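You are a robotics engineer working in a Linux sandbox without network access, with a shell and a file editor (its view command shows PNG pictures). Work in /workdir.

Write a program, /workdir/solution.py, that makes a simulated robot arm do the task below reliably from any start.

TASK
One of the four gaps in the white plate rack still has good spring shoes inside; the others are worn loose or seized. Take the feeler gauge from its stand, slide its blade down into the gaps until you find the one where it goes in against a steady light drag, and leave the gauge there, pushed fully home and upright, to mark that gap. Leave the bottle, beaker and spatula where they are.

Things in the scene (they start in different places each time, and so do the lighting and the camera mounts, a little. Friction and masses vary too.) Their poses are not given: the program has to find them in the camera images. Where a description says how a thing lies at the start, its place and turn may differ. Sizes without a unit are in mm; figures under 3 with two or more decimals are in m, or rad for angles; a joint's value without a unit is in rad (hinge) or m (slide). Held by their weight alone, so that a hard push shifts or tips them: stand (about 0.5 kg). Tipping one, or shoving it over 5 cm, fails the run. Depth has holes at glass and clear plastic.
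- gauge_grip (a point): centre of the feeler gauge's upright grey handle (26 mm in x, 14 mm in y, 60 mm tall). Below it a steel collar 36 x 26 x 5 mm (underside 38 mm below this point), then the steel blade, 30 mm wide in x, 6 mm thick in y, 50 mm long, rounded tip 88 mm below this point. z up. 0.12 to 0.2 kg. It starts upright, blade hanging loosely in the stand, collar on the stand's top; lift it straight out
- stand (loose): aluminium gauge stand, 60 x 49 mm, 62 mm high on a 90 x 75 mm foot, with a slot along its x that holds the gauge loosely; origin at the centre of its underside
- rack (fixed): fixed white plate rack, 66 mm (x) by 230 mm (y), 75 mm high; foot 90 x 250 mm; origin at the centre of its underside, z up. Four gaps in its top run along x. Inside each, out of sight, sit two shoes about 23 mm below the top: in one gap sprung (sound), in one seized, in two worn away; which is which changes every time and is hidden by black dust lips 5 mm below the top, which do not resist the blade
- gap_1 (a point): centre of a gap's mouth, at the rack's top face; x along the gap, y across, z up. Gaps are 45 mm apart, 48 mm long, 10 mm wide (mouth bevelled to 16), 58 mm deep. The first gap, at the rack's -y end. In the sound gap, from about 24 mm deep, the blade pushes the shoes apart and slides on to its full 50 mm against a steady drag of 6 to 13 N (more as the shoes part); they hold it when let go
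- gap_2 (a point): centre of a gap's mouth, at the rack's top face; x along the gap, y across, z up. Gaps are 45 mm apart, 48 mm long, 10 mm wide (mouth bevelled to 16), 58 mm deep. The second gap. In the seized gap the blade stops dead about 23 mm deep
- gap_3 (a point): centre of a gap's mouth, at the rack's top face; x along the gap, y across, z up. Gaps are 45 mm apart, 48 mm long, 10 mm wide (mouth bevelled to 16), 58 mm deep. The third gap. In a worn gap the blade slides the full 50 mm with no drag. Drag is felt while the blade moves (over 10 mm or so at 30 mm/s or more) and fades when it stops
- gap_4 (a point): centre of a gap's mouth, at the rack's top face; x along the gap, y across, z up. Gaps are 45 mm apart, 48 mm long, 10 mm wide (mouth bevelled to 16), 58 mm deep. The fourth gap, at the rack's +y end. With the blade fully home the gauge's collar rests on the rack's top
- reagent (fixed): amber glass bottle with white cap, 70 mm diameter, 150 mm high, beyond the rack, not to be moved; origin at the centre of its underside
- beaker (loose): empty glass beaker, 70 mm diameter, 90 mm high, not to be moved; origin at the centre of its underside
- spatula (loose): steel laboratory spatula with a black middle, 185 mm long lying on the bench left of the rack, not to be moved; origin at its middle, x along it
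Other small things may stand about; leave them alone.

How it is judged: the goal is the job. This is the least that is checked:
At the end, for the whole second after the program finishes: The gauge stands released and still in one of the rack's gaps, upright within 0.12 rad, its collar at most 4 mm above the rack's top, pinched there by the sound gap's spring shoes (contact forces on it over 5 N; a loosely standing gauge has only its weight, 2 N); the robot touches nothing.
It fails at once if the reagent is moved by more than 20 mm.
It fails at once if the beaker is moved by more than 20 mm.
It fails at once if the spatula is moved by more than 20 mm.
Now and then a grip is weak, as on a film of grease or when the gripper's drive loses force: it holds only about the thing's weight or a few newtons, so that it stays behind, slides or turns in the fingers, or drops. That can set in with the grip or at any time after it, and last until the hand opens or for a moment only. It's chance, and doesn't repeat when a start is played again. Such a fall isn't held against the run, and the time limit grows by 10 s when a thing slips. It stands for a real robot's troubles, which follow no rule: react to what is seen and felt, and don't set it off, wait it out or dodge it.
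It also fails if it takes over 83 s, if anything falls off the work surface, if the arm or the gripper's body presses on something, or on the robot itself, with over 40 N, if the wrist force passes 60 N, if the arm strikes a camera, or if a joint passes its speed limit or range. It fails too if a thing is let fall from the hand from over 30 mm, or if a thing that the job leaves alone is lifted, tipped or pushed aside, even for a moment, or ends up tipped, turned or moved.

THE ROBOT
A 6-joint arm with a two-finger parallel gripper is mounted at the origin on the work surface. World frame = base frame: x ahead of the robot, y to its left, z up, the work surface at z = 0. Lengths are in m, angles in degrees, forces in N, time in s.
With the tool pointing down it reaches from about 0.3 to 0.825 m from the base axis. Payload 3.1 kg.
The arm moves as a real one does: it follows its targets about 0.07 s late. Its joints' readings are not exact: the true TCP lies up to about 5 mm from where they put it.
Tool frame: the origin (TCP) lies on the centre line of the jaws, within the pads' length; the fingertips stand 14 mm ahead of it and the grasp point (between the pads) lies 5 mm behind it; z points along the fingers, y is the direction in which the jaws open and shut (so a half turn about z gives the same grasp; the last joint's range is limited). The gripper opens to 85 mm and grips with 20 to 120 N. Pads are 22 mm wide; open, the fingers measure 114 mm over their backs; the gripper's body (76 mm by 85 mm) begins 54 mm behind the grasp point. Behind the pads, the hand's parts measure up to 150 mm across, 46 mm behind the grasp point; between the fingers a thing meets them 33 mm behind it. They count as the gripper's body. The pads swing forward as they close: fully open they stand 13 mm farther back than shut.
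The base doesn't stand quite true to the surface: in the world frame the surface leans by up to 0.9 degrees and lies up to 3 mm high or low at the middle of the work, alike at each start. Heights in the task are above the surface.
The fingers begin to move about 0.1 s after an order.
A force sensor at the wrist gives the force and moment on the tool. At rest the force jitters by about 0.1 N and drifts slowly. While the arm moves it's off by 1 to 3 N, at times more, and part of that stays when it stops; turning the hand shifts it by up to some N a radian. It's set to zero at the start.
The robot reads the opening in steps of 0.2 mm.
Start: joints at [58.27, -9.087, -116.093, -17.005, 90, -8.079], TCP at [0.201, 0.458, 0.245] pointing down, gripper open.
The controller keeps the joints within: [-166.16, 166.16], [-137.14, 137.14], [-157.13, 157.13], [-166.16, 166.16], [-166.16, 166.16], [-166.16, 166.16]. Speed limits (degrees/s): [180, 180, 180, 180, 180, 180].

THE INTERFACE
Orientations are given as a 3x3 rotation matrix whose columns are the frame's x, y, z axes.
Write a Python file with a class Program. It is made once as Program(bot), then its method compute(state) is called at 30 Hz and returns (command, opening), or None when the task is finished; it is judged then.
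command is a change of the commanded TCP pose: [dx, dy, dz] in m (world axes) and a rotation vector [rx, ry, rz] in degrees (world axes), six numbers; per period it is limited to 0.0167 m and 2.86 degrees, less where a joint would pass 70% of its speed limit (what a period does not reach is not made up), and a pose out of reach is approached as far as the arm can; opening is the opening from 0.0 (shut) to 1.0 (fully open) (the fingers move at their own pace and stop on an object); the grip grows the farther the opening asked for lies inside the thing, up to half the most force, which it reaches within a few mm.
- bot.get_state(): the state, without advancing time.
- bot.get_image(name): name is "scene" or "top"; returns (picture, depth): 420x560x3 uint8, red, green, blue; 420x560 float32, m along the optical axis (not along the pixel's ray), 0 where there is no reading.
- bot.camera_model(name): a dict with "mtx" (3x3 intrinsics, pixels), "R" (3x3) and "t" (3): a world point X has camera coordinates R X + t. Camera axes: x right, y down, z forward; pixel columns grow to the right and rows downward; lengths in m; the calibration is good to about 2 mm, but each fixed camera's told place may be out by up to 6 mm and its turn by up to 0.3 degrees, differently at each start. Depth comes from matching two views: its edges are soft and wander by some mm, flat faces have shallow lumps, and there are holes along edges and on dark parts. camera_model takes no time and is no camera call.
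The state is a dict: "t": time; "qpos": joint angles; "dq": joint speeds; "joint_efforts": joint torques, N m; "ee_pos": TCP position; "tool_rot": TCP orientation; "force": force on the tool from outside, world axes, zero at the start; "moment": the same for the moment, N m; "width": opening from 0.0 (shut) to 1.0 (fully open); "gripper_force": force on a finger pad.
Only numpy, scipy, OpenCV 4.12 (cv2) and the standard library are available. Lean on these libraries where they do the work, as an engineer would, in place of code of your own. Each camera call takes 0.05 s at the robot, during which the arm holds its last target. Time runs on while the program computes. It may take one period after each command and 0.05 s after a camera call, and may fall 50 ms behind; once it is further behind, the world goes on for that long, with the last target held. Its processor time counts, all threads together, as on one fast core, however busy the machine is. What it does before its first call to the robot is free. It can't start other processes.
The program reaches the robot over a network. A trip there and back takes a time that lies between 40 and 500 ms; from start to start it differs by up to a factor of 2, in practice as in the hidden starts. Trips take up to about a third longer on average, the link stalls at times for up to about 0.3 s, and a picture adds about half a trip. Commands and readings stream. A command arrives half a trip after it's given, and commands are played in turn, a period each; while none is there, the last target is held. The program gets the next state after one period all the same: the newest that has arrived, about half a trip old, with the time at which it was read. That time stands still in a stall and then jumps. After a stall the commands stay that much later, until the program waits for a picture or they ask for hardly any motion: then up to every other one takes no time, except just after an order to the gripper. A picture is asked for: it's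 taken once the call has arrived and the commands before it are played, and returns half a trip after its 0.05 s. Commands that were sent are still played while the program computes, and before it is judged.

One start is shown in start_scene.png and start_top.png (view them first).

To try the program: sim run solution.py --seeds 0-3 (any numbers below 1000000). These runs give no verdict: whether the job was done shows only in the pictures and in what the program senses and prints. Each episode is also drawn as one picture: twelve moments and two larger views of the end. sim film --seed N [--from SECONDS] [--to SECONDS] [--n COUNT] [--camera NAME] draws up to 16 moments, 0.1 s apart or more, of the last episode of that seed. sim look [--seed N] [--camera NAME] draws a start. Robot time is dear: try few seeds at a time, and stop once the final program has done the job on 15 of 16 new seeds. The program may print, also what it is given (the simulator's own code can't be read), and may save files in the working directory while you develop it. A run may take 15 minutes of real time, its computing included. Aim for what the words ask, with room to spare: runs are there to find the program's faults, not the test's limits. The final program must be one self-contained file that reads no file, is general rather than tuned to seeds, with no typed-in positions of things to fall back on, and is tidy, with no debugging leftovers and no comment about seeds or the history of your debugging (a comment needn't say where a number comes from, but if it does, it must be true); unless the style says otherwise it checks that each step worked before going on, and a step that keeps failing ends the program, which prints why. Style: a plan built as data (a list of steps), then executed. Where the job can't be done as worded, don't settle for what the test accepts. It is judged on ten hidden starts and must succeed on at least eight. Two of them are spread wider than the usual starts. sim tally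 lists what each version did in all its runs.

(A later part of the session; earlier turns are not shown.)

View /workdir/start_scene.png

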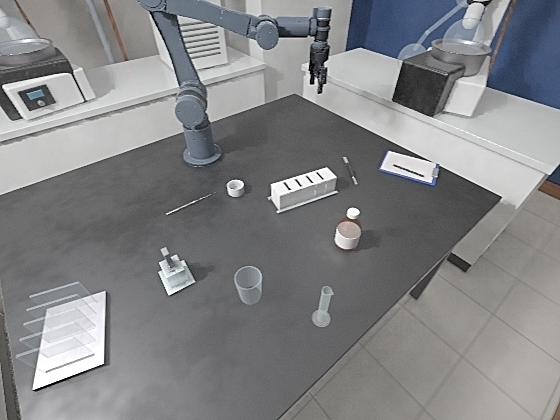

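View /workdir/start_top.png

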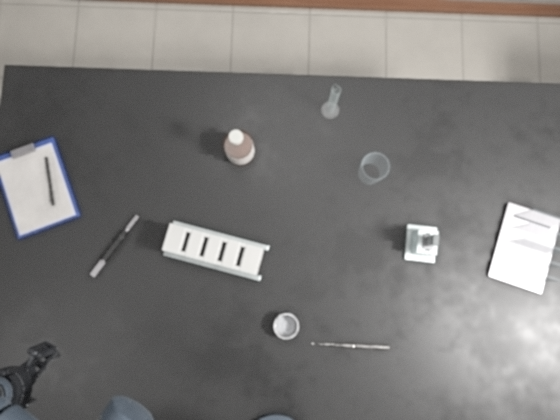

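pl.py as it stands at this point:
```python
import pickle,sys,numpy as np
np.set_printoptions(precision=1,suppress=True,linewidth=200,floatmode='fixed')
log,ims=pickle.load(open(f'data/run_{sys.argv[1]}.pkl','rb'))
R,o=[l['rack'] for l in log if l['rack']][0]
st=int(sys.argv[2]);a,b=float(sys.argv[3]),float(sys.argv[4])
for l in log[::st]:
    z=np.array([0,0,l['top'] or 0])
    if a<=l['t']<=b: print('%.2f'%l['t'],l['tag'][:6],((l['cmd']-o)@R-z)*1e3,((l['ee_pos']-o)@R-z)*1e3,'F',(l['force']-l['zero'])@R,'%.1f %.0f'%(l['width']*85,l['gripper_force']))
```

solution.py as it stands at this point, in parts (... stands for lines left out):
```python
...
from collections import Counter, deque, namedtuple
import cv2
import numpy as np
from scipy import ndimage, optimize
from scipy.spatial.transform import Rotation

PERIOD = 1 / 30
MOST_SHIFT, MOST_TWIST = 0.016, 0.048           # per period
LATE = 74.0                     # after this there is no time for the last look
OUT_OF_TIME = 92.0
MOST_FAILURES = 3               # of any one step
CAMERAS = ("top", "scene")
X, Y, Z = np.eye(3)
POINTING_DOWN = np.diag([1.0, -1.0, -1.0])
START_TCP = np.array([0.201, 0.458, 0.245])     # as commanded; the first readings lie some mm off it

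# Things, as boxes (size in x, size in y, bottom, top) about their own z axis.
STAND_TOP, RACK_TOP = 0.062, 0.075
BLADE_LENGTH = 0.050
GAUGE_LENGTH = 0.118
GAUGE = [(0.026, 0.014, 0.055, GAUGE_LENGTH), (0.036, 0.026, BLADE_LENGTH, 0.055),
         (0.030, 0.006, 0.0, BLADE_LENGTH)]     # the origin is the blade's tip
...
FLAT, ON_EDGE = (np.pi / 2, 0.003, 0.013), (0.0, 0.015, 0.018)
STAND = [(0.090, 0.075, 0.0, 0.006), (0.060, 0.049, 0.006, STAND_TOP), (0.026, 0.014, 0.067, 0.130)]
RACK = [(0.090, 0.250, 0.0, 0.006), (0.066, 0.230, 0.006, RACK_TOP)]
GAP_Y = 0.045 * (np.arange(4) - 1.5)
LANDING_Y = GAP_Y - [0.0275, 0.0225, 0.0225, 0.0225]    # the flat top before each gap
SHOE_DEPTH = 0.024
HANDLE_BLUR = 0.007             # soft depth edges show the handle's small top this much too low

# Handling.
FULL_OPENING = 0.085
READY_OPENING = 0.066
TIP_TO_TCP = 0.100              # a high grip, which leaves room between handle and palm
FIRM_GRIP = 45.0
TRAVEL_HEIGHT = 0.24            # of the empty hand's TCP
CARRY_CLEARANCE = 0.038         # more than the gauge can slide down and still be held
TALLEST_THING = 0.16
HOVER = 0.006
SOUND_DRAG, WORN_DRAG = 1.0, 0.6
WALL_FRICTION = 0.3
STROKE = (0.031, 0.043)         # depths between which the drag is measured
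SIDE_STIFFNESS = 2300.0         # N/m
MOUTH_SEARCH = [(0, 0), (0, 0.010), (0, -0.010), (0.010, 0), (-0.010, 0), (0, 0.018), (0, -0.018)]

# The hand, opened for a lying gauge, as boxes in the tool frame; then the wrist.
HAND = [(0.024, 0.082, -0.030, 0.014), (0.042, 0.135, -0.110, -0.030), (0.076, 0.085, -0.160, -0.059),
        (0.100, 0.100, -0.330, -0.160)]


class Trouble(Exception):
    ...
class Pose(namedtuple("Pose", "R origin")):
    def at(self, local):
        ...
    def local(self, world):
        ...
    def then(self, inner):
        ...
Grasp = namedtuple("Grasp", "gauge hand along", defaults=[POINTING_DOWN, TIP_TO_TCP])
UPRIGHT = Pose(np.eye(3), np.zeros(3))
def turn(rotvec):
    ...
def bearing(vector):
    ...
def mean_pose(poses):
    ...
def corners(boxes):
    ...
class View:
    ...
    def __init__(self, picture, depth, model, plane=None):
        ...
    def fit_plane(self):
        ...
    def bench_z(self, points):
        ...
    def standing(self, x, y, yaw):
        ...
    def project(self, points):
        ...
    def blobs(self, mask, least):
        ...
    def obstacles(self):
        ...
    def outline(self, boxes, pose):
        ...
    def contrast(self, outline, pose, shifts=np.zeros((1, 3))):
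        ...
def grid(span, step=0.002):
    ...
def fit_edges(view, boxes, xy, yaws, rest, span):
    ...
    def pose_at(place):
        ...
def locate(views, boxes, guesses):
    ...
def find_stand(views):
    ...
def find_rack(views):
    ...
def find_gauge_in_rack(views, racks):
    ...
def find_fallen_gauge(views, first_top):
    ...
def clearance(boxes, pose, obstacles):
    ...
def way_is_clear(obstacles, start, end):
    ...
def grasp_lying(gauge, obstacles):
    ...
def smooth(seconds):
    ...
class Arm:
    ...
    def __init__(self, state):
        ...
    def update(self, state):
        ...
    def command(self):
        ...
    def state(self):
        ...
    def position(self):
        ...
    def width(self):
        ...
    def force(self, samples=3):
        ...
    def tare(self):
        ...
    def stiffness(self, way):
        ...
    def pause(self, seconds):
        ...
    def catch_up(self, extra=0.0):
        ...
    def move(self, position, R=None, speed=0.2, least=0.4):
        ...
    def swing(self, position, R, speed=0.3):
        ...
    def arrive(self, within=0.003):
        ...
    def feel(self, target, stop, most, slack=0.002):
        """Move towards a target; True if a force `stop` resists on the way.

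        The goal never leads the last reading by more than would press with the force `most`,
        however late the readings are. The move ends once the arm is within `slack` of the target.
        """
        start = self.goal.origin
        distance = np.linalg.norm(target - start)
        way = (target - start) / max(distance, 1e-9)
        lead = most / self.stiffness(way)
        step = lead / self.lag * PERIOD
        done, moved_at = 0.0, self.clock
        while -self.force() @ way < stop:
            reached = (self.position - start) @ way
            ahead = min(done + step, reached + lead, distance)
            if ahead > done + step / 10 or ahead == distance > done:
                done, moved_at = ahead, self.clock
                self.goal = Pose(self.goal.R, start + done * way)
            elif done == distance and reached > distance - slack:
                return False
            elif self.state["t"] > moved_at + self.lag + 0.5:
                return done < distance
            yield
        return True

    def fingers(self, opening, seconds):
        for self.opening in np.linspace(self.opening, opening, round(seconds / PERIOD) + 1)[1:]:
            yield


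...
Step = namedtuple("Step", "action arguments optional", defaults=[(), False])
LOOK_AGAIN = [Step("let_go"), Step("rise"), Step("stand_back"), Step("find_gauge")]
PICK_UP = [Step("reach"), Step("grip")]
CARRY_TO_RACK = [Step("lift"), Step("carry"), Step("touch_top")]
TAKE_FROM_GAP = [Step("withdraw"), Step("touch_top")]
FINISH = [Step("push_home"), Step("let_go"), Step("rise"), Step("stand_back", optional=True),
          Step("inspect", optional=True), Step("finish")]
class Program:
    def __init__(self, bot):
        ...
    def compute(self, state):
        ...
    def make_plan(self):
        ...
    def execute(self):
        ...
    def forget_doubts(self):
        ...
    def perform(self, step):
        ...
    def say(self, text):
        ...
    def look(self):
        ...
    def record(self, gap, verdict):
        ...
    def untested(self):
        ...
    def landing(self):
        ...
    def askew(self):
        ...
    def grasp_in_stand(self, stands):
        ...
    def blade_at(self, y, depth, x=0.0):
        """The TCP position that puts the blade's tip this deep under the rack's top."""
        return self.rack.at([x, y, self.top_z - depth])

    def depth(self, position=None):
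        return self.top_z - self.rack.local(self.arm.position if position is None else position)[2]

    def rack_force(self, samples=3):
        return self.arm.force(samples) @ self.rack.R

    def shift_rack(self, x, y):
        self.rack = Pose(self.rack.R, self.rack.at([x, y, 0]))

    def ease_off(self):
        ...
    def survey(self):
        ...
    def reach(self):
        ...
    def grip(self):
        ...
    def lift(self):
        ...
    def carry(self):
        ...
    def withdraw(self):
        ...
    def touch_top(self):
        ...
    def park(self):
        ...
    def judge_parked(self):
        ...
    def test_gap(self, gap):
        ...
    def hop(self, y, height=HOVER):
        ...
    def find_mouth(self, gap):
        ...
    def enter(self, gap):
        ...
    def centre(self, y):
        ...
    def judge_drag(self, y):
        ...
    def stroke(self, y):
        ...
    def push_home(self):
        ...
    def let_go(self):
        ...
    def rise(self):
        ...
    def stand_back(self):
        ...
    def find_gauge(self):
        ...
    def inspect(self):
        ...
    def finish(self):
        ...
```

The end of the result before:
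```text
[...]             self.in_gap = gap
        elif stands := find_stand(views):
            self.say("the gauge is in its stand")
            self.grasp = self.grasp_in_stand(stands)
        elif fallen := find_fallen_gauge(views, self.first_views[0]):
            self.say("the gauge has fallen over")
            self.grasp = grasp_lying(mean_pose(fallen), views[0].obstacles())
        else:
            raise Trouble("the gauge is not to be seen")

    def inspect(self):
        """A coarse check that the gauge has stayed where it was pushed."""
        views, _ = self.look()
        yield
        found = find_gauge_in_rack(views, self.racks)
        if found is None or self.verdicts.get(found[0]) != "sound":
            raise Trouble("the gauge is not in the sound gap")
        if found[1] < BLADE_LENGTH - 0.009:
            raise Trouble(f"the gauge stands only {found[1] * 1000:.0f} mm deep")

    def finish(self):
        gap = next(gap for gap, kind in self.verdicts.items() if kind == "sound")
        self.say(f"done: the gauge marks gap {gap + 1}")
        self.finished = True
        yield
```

```bash
cd /workdir; python3 - <<'E'
s=open('solution.py').read()
def rep(a,b):
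    global s
    assert s.count(a)==1,a
    s=s.replace(a,b)
rep("                return done < distance\n","                break\n")
rep("True if a force `stop` resists on the way.","True if a force `stop` resists on the way or the arm stalls.")
rep("MOUTH_SEARCH = [(0, 0), (0, 0.010), (0, -0.010), (0.010, 0), (-0.010, 0), (0, 0.018), (0, -0.018)]",
"""MOUTH_SEARCH = [(0, 0), (0, 0.010), (0, -0.010), (0.010, 0), (-0.010, 0),
                (0, 0.018), (0, -0.018), (0.020, 0), (-0.020, 0)]""")
rep("X, Y, Z = np.eye(3)","Y, Z = np.eye(3)[1:]")
rep("""    def rack_force(self, samples=3):
        return self.arm.force(samples) @""","""    def rack_force(self):
        return self.arm.force() @""")
rep("""        for self.opening in np.linspace(self.opening, opening, round(seconds / PERIOD) + 1)[1:]:
            yield""","""        for width in np.linspace(self.opening, opening, round(seconds / PERIOD) + 1)[1:]:
            self.opening = width
            yield""")
rep("FIRM_GRIP = 45.0","FIRM_GRIP = 45.0                # pad force")
rep("OUT_OF_TIME = 92.0","OUT_OF_TIME = 92.0              # the limit, with the time granted for a slip")
rep("HOVER = 0.006","HOVER = 0.006                   # of the blade's tip over the rack, between gaps")
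open('solution.py','w').write(s)
E
sim run solution.py --seeds 100-107
```

```text
seed 100: ran (76.35 s, 0.22 s of it while the program computed)
  peaks (forces smoothed over 0.04 s; joint_speed as a share of its limit): {'wrist_N': 17.15, 'joint_speed': 0.38}
  printed:
    [ 22.8 s] drag 0.1 N, side force 0.3 N
    [ 22.8 s] gap 1 is worn
    [ 28.6 s] drag 0.0 N, side force 0.7 N
    [ 28.6 s] gap 2 is worn
    [ 34.3 s] drag 3.6 N, side force 0.6 N
    [ 34.3 s] gap 3 is sound
    [ 35.7 s] push_home: no firm stop at the blade's length (35 mm deep): the gauge has slid in the fingers
    [ 40.3 s] the gauge stands in gap 3, 34 mm deep
    [ 53.3 s] drag 3.9 N, side force 0.4 N
    [ 53.3 s] gap 3 is sound
    [ 54.6 s] push_home: no firm stop at the blade's length (34 mm deep): the gauge has slid in the fingers
    [ 59.2 s] the gauge stands in gap 3, 36 mm deep
    [ 72.4 s] drag 3.9 N, side force 1.3 N
    [ 72.4 s] gap 3 is sound
    [ 73.7 s] push_home: no firm stop at the blade's length (35 mm deep): the gauge has slid in the fingers
    [ 74.7 s] giving up, as push_home keeps failing
seed 101: ran (42.93 s, 0.24 s of it while the program computed)
  peaks (forces smoothed over 0.04 s; joint_speed as a share of its limit): {'wrist_N': 24.34, 'joint_speed': 0.31}
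  printed:
    [ 21.9 s] gap 1 is seized
    [ 28.5 s] drag -0.1 N, side force 0.4 N
    [ 28.5 s] gap 2 is worn
    [ 35.1 s] drag 2.8 N, side force 0.7 N
    [ 35.1 s] gap 3 is sound
    [ 37.0 s] home, 49.5 mm deep
    [ 41.3 s] done: the gauge marks gap 3
seed 102: ran (48.46 s, 0.22 s of it while the program computed)
  peaks (forces smoothed over 0.04 s; joint_speed as a share of its limit): {'wrist_N': 24.69, 'joint_speed': 0.36}
  printed:
    [ 23.4 s] drag 0.2 N, side force 0.4 N
    [ 23.4 s] gap 1 is worn
    [ 29.7 s] drag -0.0 N, side force 0.1 N
    [ 29.7 s] gap 2 is worn
    [ 34.6 s] gap 3 is seized
    [ 41.0 s] drag 2.9 N, side force 0.3 N
    [ 41.0 s] gap 4 is sound
    [ 42.8 s] home, 50.4 mm deep
    [ 46.9 s] done: the gauge marks gap 4
seed 103: ran (59.41 s, 0.39 s of it while the program computed)
  peaks (forces smoothed over 0.04 s; joint_speed as a share of its limit): {'wrist_N': 24.05, 'joint_speed': 0.26}
  printed:
    [  8.6 s] lift: the gauge has left the fingers
    [ 14.3 s] the gauge is in its stand
    [ 34.8 s] drag 0.0 N, side force 0.6 N
    [ 34.8 s] gap 1 is worn
    [ 39.5 s] gap 2 is seized
    [ 45.7 s] drag 0.1 N, side force 0.2 N
    [ 45.7 s] gap 3 is worn
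    [ 51.9 s] drag 2.6 N, side force 0.6 N
    [ 51.9 s] gap 4 is sound
    [ 53.7 s] home, 49.9 mm deep
    [ 57.8 s] done: the gauge marks gap 4
seed 104: ran (28.59 s, 0.21 s of it while the program computed)
  peaks (forces smoothed over 0.04 s; joint_speed as a share of its limit): {'wrist_N': 27.61, 'joint_speed': 0.28}
  printed:
    [ 21.0 s] drag 4.0 N, side force 0.9 N
    [ 21.0 s] gap 1 is sound
    [ 22.6 s] home, 49.6 mm deep
    [ 27.0 s] done: the gauge marks gap 1
seed 105: ran (34.88 s, 0.29 s of it while the program computed)
  peaks (forces smoothed over 0.04 s; joint_speed as a share of its limit): {'wrist_N': 27.1, 'joint_speed': 0.27}
  printed:
    [  7.9 s] the pads press with only 4 N: gripping again
    [ 26.5 s] drag 4.1 N, side force 0.5 N
    [ 26.5 s] gap 1 is sound
    [ 28.4 s] home, 49.8 mm deep
    [ 33.3 s] done: the gauge marks gap 1
seed 106: ran (64.21 s, 0.3 s of it while the program computed)
  peaks (forces smoothed over 0.04 s; joint_speed as a share of its limit): {'wrist_N': 24.19, 'joint_speed': 0.36}
  printed:
    [ 21.8 s] drag -0.3 N, side force 0.6 N
    [ 21.8 s] gap 1 is worn
    [ 26.4 s] gap 2 is seized
    [ 32.2 s] drag -0.1 N, side force 0.6 N
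    [ 32.2 s] gap 3 is worn
    [ 38.1 s] drag 2.5 N, side force 2.8 N
    [ 38.1 s] gap 4 is sound
    [ 39.5 s] push_home: no firm stop at the blade's length (35 mm deep): the gauge has slid in the fingers
    [ 43.8 s] the gauge stands in gap 4, 37 mm deep
    [ 56.8 s] drag 3.0 N, side force 0.7 N
    [ 56.8 s] gap 4 is sound
    [ 58.5 s] home, 49.8 mm deep
    [ 62.7 s] done: the gauge marks gap 4
seed 107: ran (39.86 s, 0.27 s of it while the program computed)
  peaks (forces smoothed over 0.04 s; joint_speed as a share of its limit): {'wrist_N': 25.04, 'joint_speed': 0.3}
  printed:
    [ 20.7 s] gap 1 is seized
    [ 26.4 s] drag -0.1 N, side force 0.4 N
    [ 26.4 s] gap 2 is worn
    [ 32.1 s] drag 3.3 N, side force 0.9 N
    [ 32.1 s] gap 3 is sound
    [ 34.0 s] home, 49.2 mm deep
    [ 38.3 s] done: the gauge marks gap 3
seed 100 drawn, picture: /workdir/pics/film_44_100.png
seed 101 drawn, picture: /workdir/pics/film_44_101.png
seed 102 drawn, picture: /workdir/pics/film_44_102.png
seed 103 drawn, picture: /workdir/pics/film_44_103.png
seed 104 drawn, picture: /workdir/pics/film_44_104.png
seed 105 drawn, picture: /workdir/pics/film_44_105.png
seed 106 drawn, picture: /workdir/pics/film_44_106.png
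seed 107 drawn, picture: /workdir/pics/film_44_107.png
8 run
```

```bash
cd /workdir; sed 's/MOST_FAILURES = 3/MOST_FAILURES = 1/' solution.py | cat - dev_tail.py inj0.py > dev.py; sim run dev.py --seeds 100 | tee o.txt; k=$(awk '$1=="key"{print $2}' o.txt); python3 pl.py $k 1 32.5 36.5
```

```text
seed 100: ran (38.28 s, 0.19 s of it while the program computed)
  peaks (forces smoothed over 0.04 s; joint_speed as a share of its limit): {'wrist_N': 17.19, 'joint_speed': 0.38}
  printed:
    [ 23.1 s] drag -0.1 N, side force 0.3 N
    [ 23.1 s] gap 1 is worn
    [ 28.8 s] drag -0.1 N, side force 0.5 N
    [ 28.8 s] gap 2 is worn
    [ 34.5 s] drag 3.8 N, side force 0.5 N
    [ 34.5 s] gap 3 is sound
    [ 35.9 s] push_home: no firm stop at the blade's length (35 mm deep): the gauge has slid in the fingers
    [ 36.8 s] giving up, as push_home keeps failing
    key 112085 lag 0.39 shift [-0.   4.6 -0. ] top 2.9 | survey 0.0, reach 0.7, grip 6.3, lift 7.9, carry 9.1, touch_top 11.4, hop 15.1, enter 16.0, centre 17.3, judge_drag 21.9, hop 23.9, enter 25.3, judge_drag 27.5, hop 29.6, enter 31.0, judge_drag 33.2, push_home 34.5
seed 100 drawn, picture: /workdir/pics/film_45_100.png
1 run
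32.51 enter [ -0.0  27.1 -22.3] [ -0.6  27.3 -17.7] F [-0.2 -0.3  0.2] 12.7 59
32.52 enter [ -0.0  27.1 -22.9] [ -0.7  27.2 -18.3] F [-0.6 -0.3 -0.3] 12.7 59
32.55 enter [ -0.0  27.1 -23.6] [ -1.1  27.1 -20.3] F [-0.9 -0.2 -0.5] 12.7 59
32.58 enter [ -0.0  27.1 -24.2] [ -1.3  27.1 -21.4] F [-0.1  0.6 -0.5] 12.7 59
32.63 enter [ -0.0  27.1 -24.9] [ -1.0  27.1 -21.5] F [0.3 0.4 0.1] 12.7 59
32.67 enter [ -0.0  27.1 -25.5] [ -0.8  27.3 -21.0] F [-0.2  0.4  0.6] 12.7 59
32.70 enter [ -0.0  27.1 -26.2] [ -0.7  27.3 -21.0] F [-0.2  0.4  0.4] 12.7 59
32.73 enter [ -0.0  27.1 -26.8] [ -0.8  27.3 -21.2] F [-0.4  0.0  0.1] 12.7 59
32.77 enter [ -0.0  27.1 -27.5] [ -0.8  27.3 -21.2] F [-0.8  0.2 -0.4] 12.7 59
32.80 enter [ -0.0  27.1 -28.1] [ -0.4  27.5 -21.1] F [-0.1  1.1  0.2] 12.7 59
32.83 enter [ -0.0  27.1 -28.7] [ -0.3  27.5 -21.3] F [-0.5  0.4  0.4] 12.7 59
32.87 enter [ -0.0  27.1 -29.4] [ -0.3  27.5 -22.1] F [0.2 0.6 0.4] 12.7 59
32.91 enter [ -0.0  27.1 -30.0] [ -0.6  27.3 -23.3] F [-0.6 -0.5  0.2] 12.7 59
32.94 enter [ -0.0  27.1 -30.7] [ -0.6  27.2 -24.0] F [-0.9 -0.8  0.8] 12.7 59
32.98 enter [ -0.0  27.1 -31.0] [ -0.4  27.2 -24.4] F [-1.3 -0.9  3.0] 12.7 59
33.01 enter [ -0.0  27.1 -31.0] [ -0.3  27.3 -24.5] F [-2.2 -1.5  4.3] 12.7 59
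33.04 enter [ -0.0  27.1 -31.0] [ -0.2  27.3 -24.7] F [-2.7 -2.0  5.8] 12.7 60
33.08 enter [ -0.0  27.1 -31.0] [ -0.0  27.4 -25.0] F [-2.5 -1.7  5.9] 12.7 60
33.11 enter [ -0.0  27.1 -31.0] [  0.0  27.4 -25.6] F [-2.2 -1.3  5.7] 12.7 60
33.14 enter [ -0.0  27.1 -31.0] [  0.0  27.5 -26.3] F [-1.0 -0.6  5.3] 12.7 60
33.17 enter [ -0.0  27.1 -31.0] [  0.1  27.5 -27.0] F [-0.6 -0.5  4.9] 12.7 60
33.21 judge_ [ -0.0  27.1 -31.3] [ -0.0  27.5 -27.8] F [-0.5  0.2  3.9] 12.7 59
33.24 judge_ [ -0.0  27.1 -32.1] [ -0.2  27.5 -28.7] F [0.1 0.0 3.5] 12.7 59
33.27 judge_ [ -0.0  27.1 -33.5] [ -0.3  27.4 -29.6] F [ 0.5 -0.2  3.2] 12.7 59
33.30 judge_ [ -0.0  27.1 -35.1] [ -0.4  27.5 -30.1] F [0.6 0.2 3.0] 12.7 59
33.33 judge_ [ -0.0  27.1 -37.0] [ -0.5  27.4 -30.4] F [ 0.8 -0.1  3.1] 12.7 59
33.37 judge_ [ -0.0  27.1 -38.9] [ -0.5  27.4 -30.5] F [0.7 0.0 3.2] 12.7 59
33.41 judge_ [ -0.0  27.1 -40.5] [ -0.5  27.4 -30.4] F [0.8 0.0 3.3] 12.7 59
33.44 judge_ [ -0.0  27.1 -41.9] [ -0.5  27.4 -30.4] F [0.8 0.0 3.3] 12.7 59
33.48 judge_ [ -0.0  27.1 -42.7] [ -0.5  27.4 -30.5] F [ 0.9 -0.0  3.4] 12.7 59
33.51 judge_ [ -0.0  27.1 -43.0] [ -0.5  27.4 -30.5] F [1.0 0.1 3.6] 12.7 59
33.54 judge_ [ -0.0  27.1 -43.0] [ -0.4  27.5 -30.6] F [0.2 0.6 4.0] 12.7 59
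33.58 judge_ [ -0.0  27.1 -43.0] [ -0.4  27.5 -31.2] F [0.3 0.5 4.2] 12.7 59
33.61 judge_ [ -0.0  27.1 -43.0] [ -0.4  27.5 -32.4] F [0.2 0.5 4.0] 12.7 59
33.64 judge_ [ -0.0  27.1 -43.0] [ -0.4  27.4 -33.8] F [ 0.4 -0.1  3.9] 12.7 59
33.67 judge_ [ -0.0  27.1 -42.8] [ -0.4  27.3 -35.6] F [ 0.4 -0.1  4.2] 12.7 59
33.69 judge_ [ -0.0  27.1 -42.1] [ -0.4  27.3 -36.6] F [0.7 0.4 4.7] 12.7 59
33.73 judge_ [ -0.0  27.1 -41.1] [ -0.6  27.2 -38.6] F [0.9 0.7 4.1] 12.7 59
33.76 judge_ [ -0.0  27.1 -39.8] [ -0.7  27.1 -40.5] F [1.2 0.8 4.0] 12.7 59
33.80 judge_ [ -0.0  27.1 -38.2] [ -0.8  27.0 -42.3] F [0.6 1.1 3.1] 12.7 59
33.83 judge_ [ -0.0  27.1 -36.4] [ -0.9  27.0 -43.1] F [0.5 1.1 2.8] 12.7 59
33.87 judge_ [ -0.0  27.1 -34.6] [ -0.9  27.0 -43.3] F [0.2 0.5 3.0] 12.7 59
33.92 judge_ [ -0.0  27.1 -32.8] [ -0.9  27.0 -43.3] F [-0.3  0.5  2.5] 12.7 59
33.95 judge_ [ -0.0  27.1 -31.2] [ -0.8  27.0 -43.3] F [-0.4  0.4  2.4] 12.7 59
33.97 judge_ [ -0.0  27.1 -29.9] [ -0.8  27.0 -43.3] F [-0.3  0.4  2.6] 12.7 59
34.00 judge_ [ -0.0  27.1 -28.9] [ -0.8  27.0 -43.3] F [-0.3  0.5  2.5] 12.7 59
34.03 judge_ [ -0.0  27.1 -28.2] [ -0.8  27.0 -43.3] F [-0.3  0.5  2.5] 12.7 59
34.07 judge_ [ -0.0  27.1 -28.0] [ -0.8  27.0 -43.3] F [-0.3  0.4  2.4] 12.7 59
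34.10 judge_ [ -0.0  27.1 -28.0] [ -0.9  27.0 -43.3] F [0.3 0.8 4.0] 12.7 59
34.13 judge_ [ -0.0  27.1 -28.0] [ -1.3  26.7 -43.4] F [3.7 1.5 0.9] 12.7 59
34.17 judge_ [ -0.0  27.1 -28.0] [ -2.6  26.6 -43.5] F [ 3.4  1.7 -0.1] 12.7 59
34.21 judge_ [ -0.0  27.1 -28.0] [ -3.6  26.6 -43.0] F [ 2.5  1.9 -2.3] 12.7 59
34.24 judge_ [ -0.0  27.1 -28.0] [ -4.1  26.6 -41.8] F [ 1.0  1.8 -3.5] 12.7 59
34.27 judge_ [ -0.0  27.1 -28.0] [ -4.2  26.6 -40.1] F [-0.3  1.4 -4.4] 12.7 58
34.31 judge_ [ -0.0  27.1 -28.0] [ -4.2  26.8 -38.3] F [-0.9  0.9 -4.1] 12.7 58
34.34 judge_ [ -0.0  27.1 -28.0] [ -4.0  27.1 -36.2] F [-0.6  0.4 -3.7] 12.7 58
34.36 judge_ [ -0.0  27.1 -28.0] [ -3.8  27.2 -35.3] F [-0.4  0.3 -3.4] 12.7 58
34.37 judge_ [ -0.0  27.1 -28.0] [ -3.7  27.2 -34.9] F [-1.3  0.7 -3.6] 12.7 58
34.40 judge_ [ -0.0  27.1 -28.0] [ -3.2  27.1 -33.3] F [-1.8  0.2 -3.3] 12.7 58
34.43 push_h [ -0.0  27.1 -28.2] [ -2.9  27.2 -32.2] F [-2.5  0.0 -2.8] 12.7 59
34.48 push_h [ -0.0  27.1 -28.9] [ -2.4  27.1 -31.2] F [-2.6 -0.3 -2.7] 12.7 59
34.52 push_h [ -0.0  27.1 -29.9] [ -2.2  27.1 -30.7] F [-2.5  0.1 -3.0] 12.7 59
34.57 push_h [ -0.0  27.1 -31.2] [ -2.0  27.1 -30.2] F [-2.6  0.7 -2.9] 12.7 59
34.60 push_h [ -0.0  27.1 -32.8] [ -1.8  27.1 -29.8] F [-2.6  0.3 -2.9] 12.7 59
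34.63 push_h [ -0.0  27.1 -34.6] [ -1.6  27.1 -29.4] F [-3.3  0.3 -2.7] 12.7 59
34.65 push_h [ -0.0  27.1 -36.4] [ -1.5  27.1 -29.3] F [-3.1  0.0 -2.8] 12.7 59
34.67 push_h [ -0.0  27.1 -38.2] [ -1.4  27.1 -29.1] F [-2.9  0.2 -2.7] 12.7 59
34.70 push_h [ -0.0  27.1 -39.8] [ -1.3  27.1 -28.9] F [-3.2  0.1 -3.0] 12.7 59
34.73 push_h [ -0.0  27.1 -41.1] [ -1.2  27.1 -28.7] F [-3.1  0.1 -2.9] 12.7 59
34.74 push_h [ -0.0  27.1 -42.1] [ -1.2  27.1 -28.7] F [-3.1  0.2 -2.9] 12.7 59
34.77 push_h [ -0.0  27.1 -42.8] [ -1.1  27.1 -28.5] F [-2.6  0.2 -2.6] 12.7 59
34.81 push_h [ -0.0  27.1 -43.0] [ -1.1  27.1 -28.5] F [-2.8  0.3 -2.2] 12.7 59
34.90 push_h [ -0.0  27.1 -43.0] [ -0.9  27.3 -28.4] F [-4.1 -0.4 -3.2] 12.7 59
34.93 push_h [ -0.0  27.1 -43.0] [  0.1  27.6 -27.7] F [-4.2 -1.4 -1.1] 12.7 59
34.97 push_h [ -0.0  27.1 -43.0] [  1.6  27.6 -27.0] F [-5.5 -2.5  2.1] 12.7 59
35.00 push_h [ -0.0  27.1 -43.0] [  2.1  28.0 -27.3] F [-11.1  -3.5   6.3] 12.7 60
35.03 push_h [ -0.0  27.1 -43.0] [  2.2  28.2 -28.8] F [-10.7  -4.3   6.1] 12.7 60
35.07 push_h [ -0.0  27.1 -43.0] [  1.9  28.3 -30.7] F [-8.5 -3.3  4.8] 12.7 60
35.08 push_h [ -0.0  27.1 -43.0] [  1.8  28.4 -31.6] F [-7.9 -3.2  5.1] 12.7 60
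35.08 push_h [ -0.0  27.1 -43.0] [  1.8  28.4 -31.6] F [-7.9 -3.2  5.1] 12.7 60
35.17 push_h [ -0.0  27.1 -43.0] [  1.7  28.6 -34.4] F [-7.4 -3.4  4.0] 12.7 60
35.21 push_h [ -0.0  27.1 -43.0] [  1.7  28.5 -34.8] F [-8.3 -3.6  4.4] 12.7 60
35.23 push_h [ -0.0  27.1 -43.0] [  1.7  28.6 -34.8] F [-8.4 -3.6  4.6] 12.7 60
35.27 push_h [ -0.0  27.1 -43.0] [  1.7  28.6 -34.8] F [-8.7 -4.0  4.8] 12.7 60
35.30 push_h [ -0.0  27.1 -43.0] [  1.8  28.6 -34.8] F [-8.9 -3.8  4.7] 12.7 60
35.33 push_h [ -0.0  27.1 -43.0] [  1.7  28.6 -34.8] F [-8.7 -3.9  4.6] 12.7 60
35.36 push_h [ -0.0  27.1 -43.0] [  1.7  28.6 -34.9] F [-8.9 -3.9  4.9] 12.7 60
35.39 push_h [ -0.0  27.1 -43.0] [  1.7  28.6 -34.9] F [-8.8 -3.7  4.8] 12.7 60
35.42 push_h [ -0.0  27.1 -43.0] [  1.7  28.6 -34.9] F [-9.0 -3.8  4.6] 12.7 60
35.46 push_h [ -0.0  27.1 -43.0] [  1.7  28.6 -34.9] F [-9.0 -3.8  4.8] 12.7 60
35.49 push_h [ -0.0  27.1 -43.0] [  1.7  28.6 -34.8] F [-8.8 -3.9  4.8] 12.7 60
35.52 push_h [ -0.0  27.1 -43.0] [  1.7  28.6 -34.9] F [-8.8 -3.9  4.5] 12.7 60
35.56 push_h [ -0.0  27.1 -43.0] [  1.8  28.6 -34.8] F [-8.9 -3.9  4.7] 12.7 60
35.59 push_h [ -0.0  27.1 -43.0] [  1.8  28.6 -34.9] F [-8.9 -3.9  4.7] 12.7 60
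35.63 push_h [ -0.0  27.1 -43.0] [  1.7  28.6 -34.9] F [-8.9 -3.8  4.7] 12.7 60
35.67 push_h [ -0.0  27.1 -43.0] [  1.8  28.6 -34.8] F [-9.0 -3.9  4.5] 12.7 60
35.70 push_h [ -0.0  27.1 -43.0] [  1.7  28.6 -34.8] F [-8.9 -3.8  4.5] 12.7 60
35.73 push_h [ -0.0  27.1 -43.0] [  1.7  28.6 -34.9] F [-9.0 -3.8  4.5] 12.7 60
35.77 push_h [ -0.0  27.1 -43.0] [  1.7  28.6 -34.9] F [-8.9 -3.7  4.7] 12.7 60
35.80 push_h [ -0.0  27.1 -43.0] [  1.7  28.6 -34.9] F [-8.9 -3.8  4.7] 12.7 60
35.83 push_h [ -0.0  27.1 -43.0] [  1.8  28.6 -34.8] F [-8.9 -3.8  4.7] 12.7 60
35.86 push_h [ -0.0  27.1 -43.0] [  1.7  28.6 -34.9] F [-9.0 -3.9  4.6] 12.7 60
35.89 push_h [ -0.0  27.1 -43.0] [  1.7  28.6 -34.8] F [-8.9 -3.8  4.5] 12.7 60
35.94 push_h [ -0.0  27.1 -43.0] [  1.8  28.6 -34.9] F [-8.8 -3.8  4.6] 12.7 60
35.98 push_h [ -0.0  27.1 -43.0] [  1.7  28.6 -34.9] F [-8.9 -3.8  4.6] 12.7 60
36.01 push_h [ -0.0  27.1 -43.0] [  1.7  28.6 -34.9] F [-9.0 -3.8  4.6] 12.7 60
36.03 push_h [ -0.0  27.1 -43.0] [  1.7  28.6 -34.9] F [-8.9 -3.8  4.6] 12.7 60
36.07 push_h [ -0.0  27.1 -43.0] [  1.7  28.6 -34.9] F [-9.0 -3.8  4.7] 12.7 60
36.10 push_h [ -0.0  27.1 -43.0] [  1.7  28.6 -34.8] F [-9.0 -3.8  4.6] 12.7 60
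36.12 push_h [ -0.0  27.1 -43.0] [  1.7  28.6 -34.8] F [-8.8 -3.7  4.7] 12.7 60
36.16 push_h [ -0.0  27.1 -43.0] [  1.7  28.6 -34.9] F [-9.0 -3.8  4.7] 12.7 60
36.19 push_h [ -0.0  27.1 -43.0] [  1.7  28.6 -34.8] F [-8.9 -3.9  4.6] 12.7 60
36.23 push_h [ -0.0  27.1 -43.0] [  1.7  28.6 -34.9] F [-9.0 -3.8  4.6] 12.7 60
36.27 push_h [ -0.0  27.1 -43.0] [  1.8  28.6 -34.8] F [-8.8 -3.9  4.7] 12.7 60
36.31 push_h [ -0.0  27.1 -43.0] [  1.7  28.6 -34.9] F [-8.9 -3.9  4.5] 12.7 60
36.34 push_h [ -0.0  27.1 -42.9] [  1.7  28.6 -34.9] F [-8.9 -3.9  4.6] 12.7 60
36.38 push_h [  0.1  27.2 -42.5] [  1.8  28.6 -34.8] F [-8.9 -3.9  4.7] 12.7 60
36.40 push_h [  0.2  27.3 -41.8] [  1.7  28.6 -34.9] F [-8.9 -3.8  4.5] 12.7 60
36.43 push_h [  0.4  27.5 -41.0] [  1.7  28.6 -34.9] F [-8.9 -3.7  4.6] 12.7 60
36.47 push_h [  0.6  27.6 -40.0] [  1.8  28.6 -34.8] F [-8.9 -3.8  4.6] 12.7 60
```

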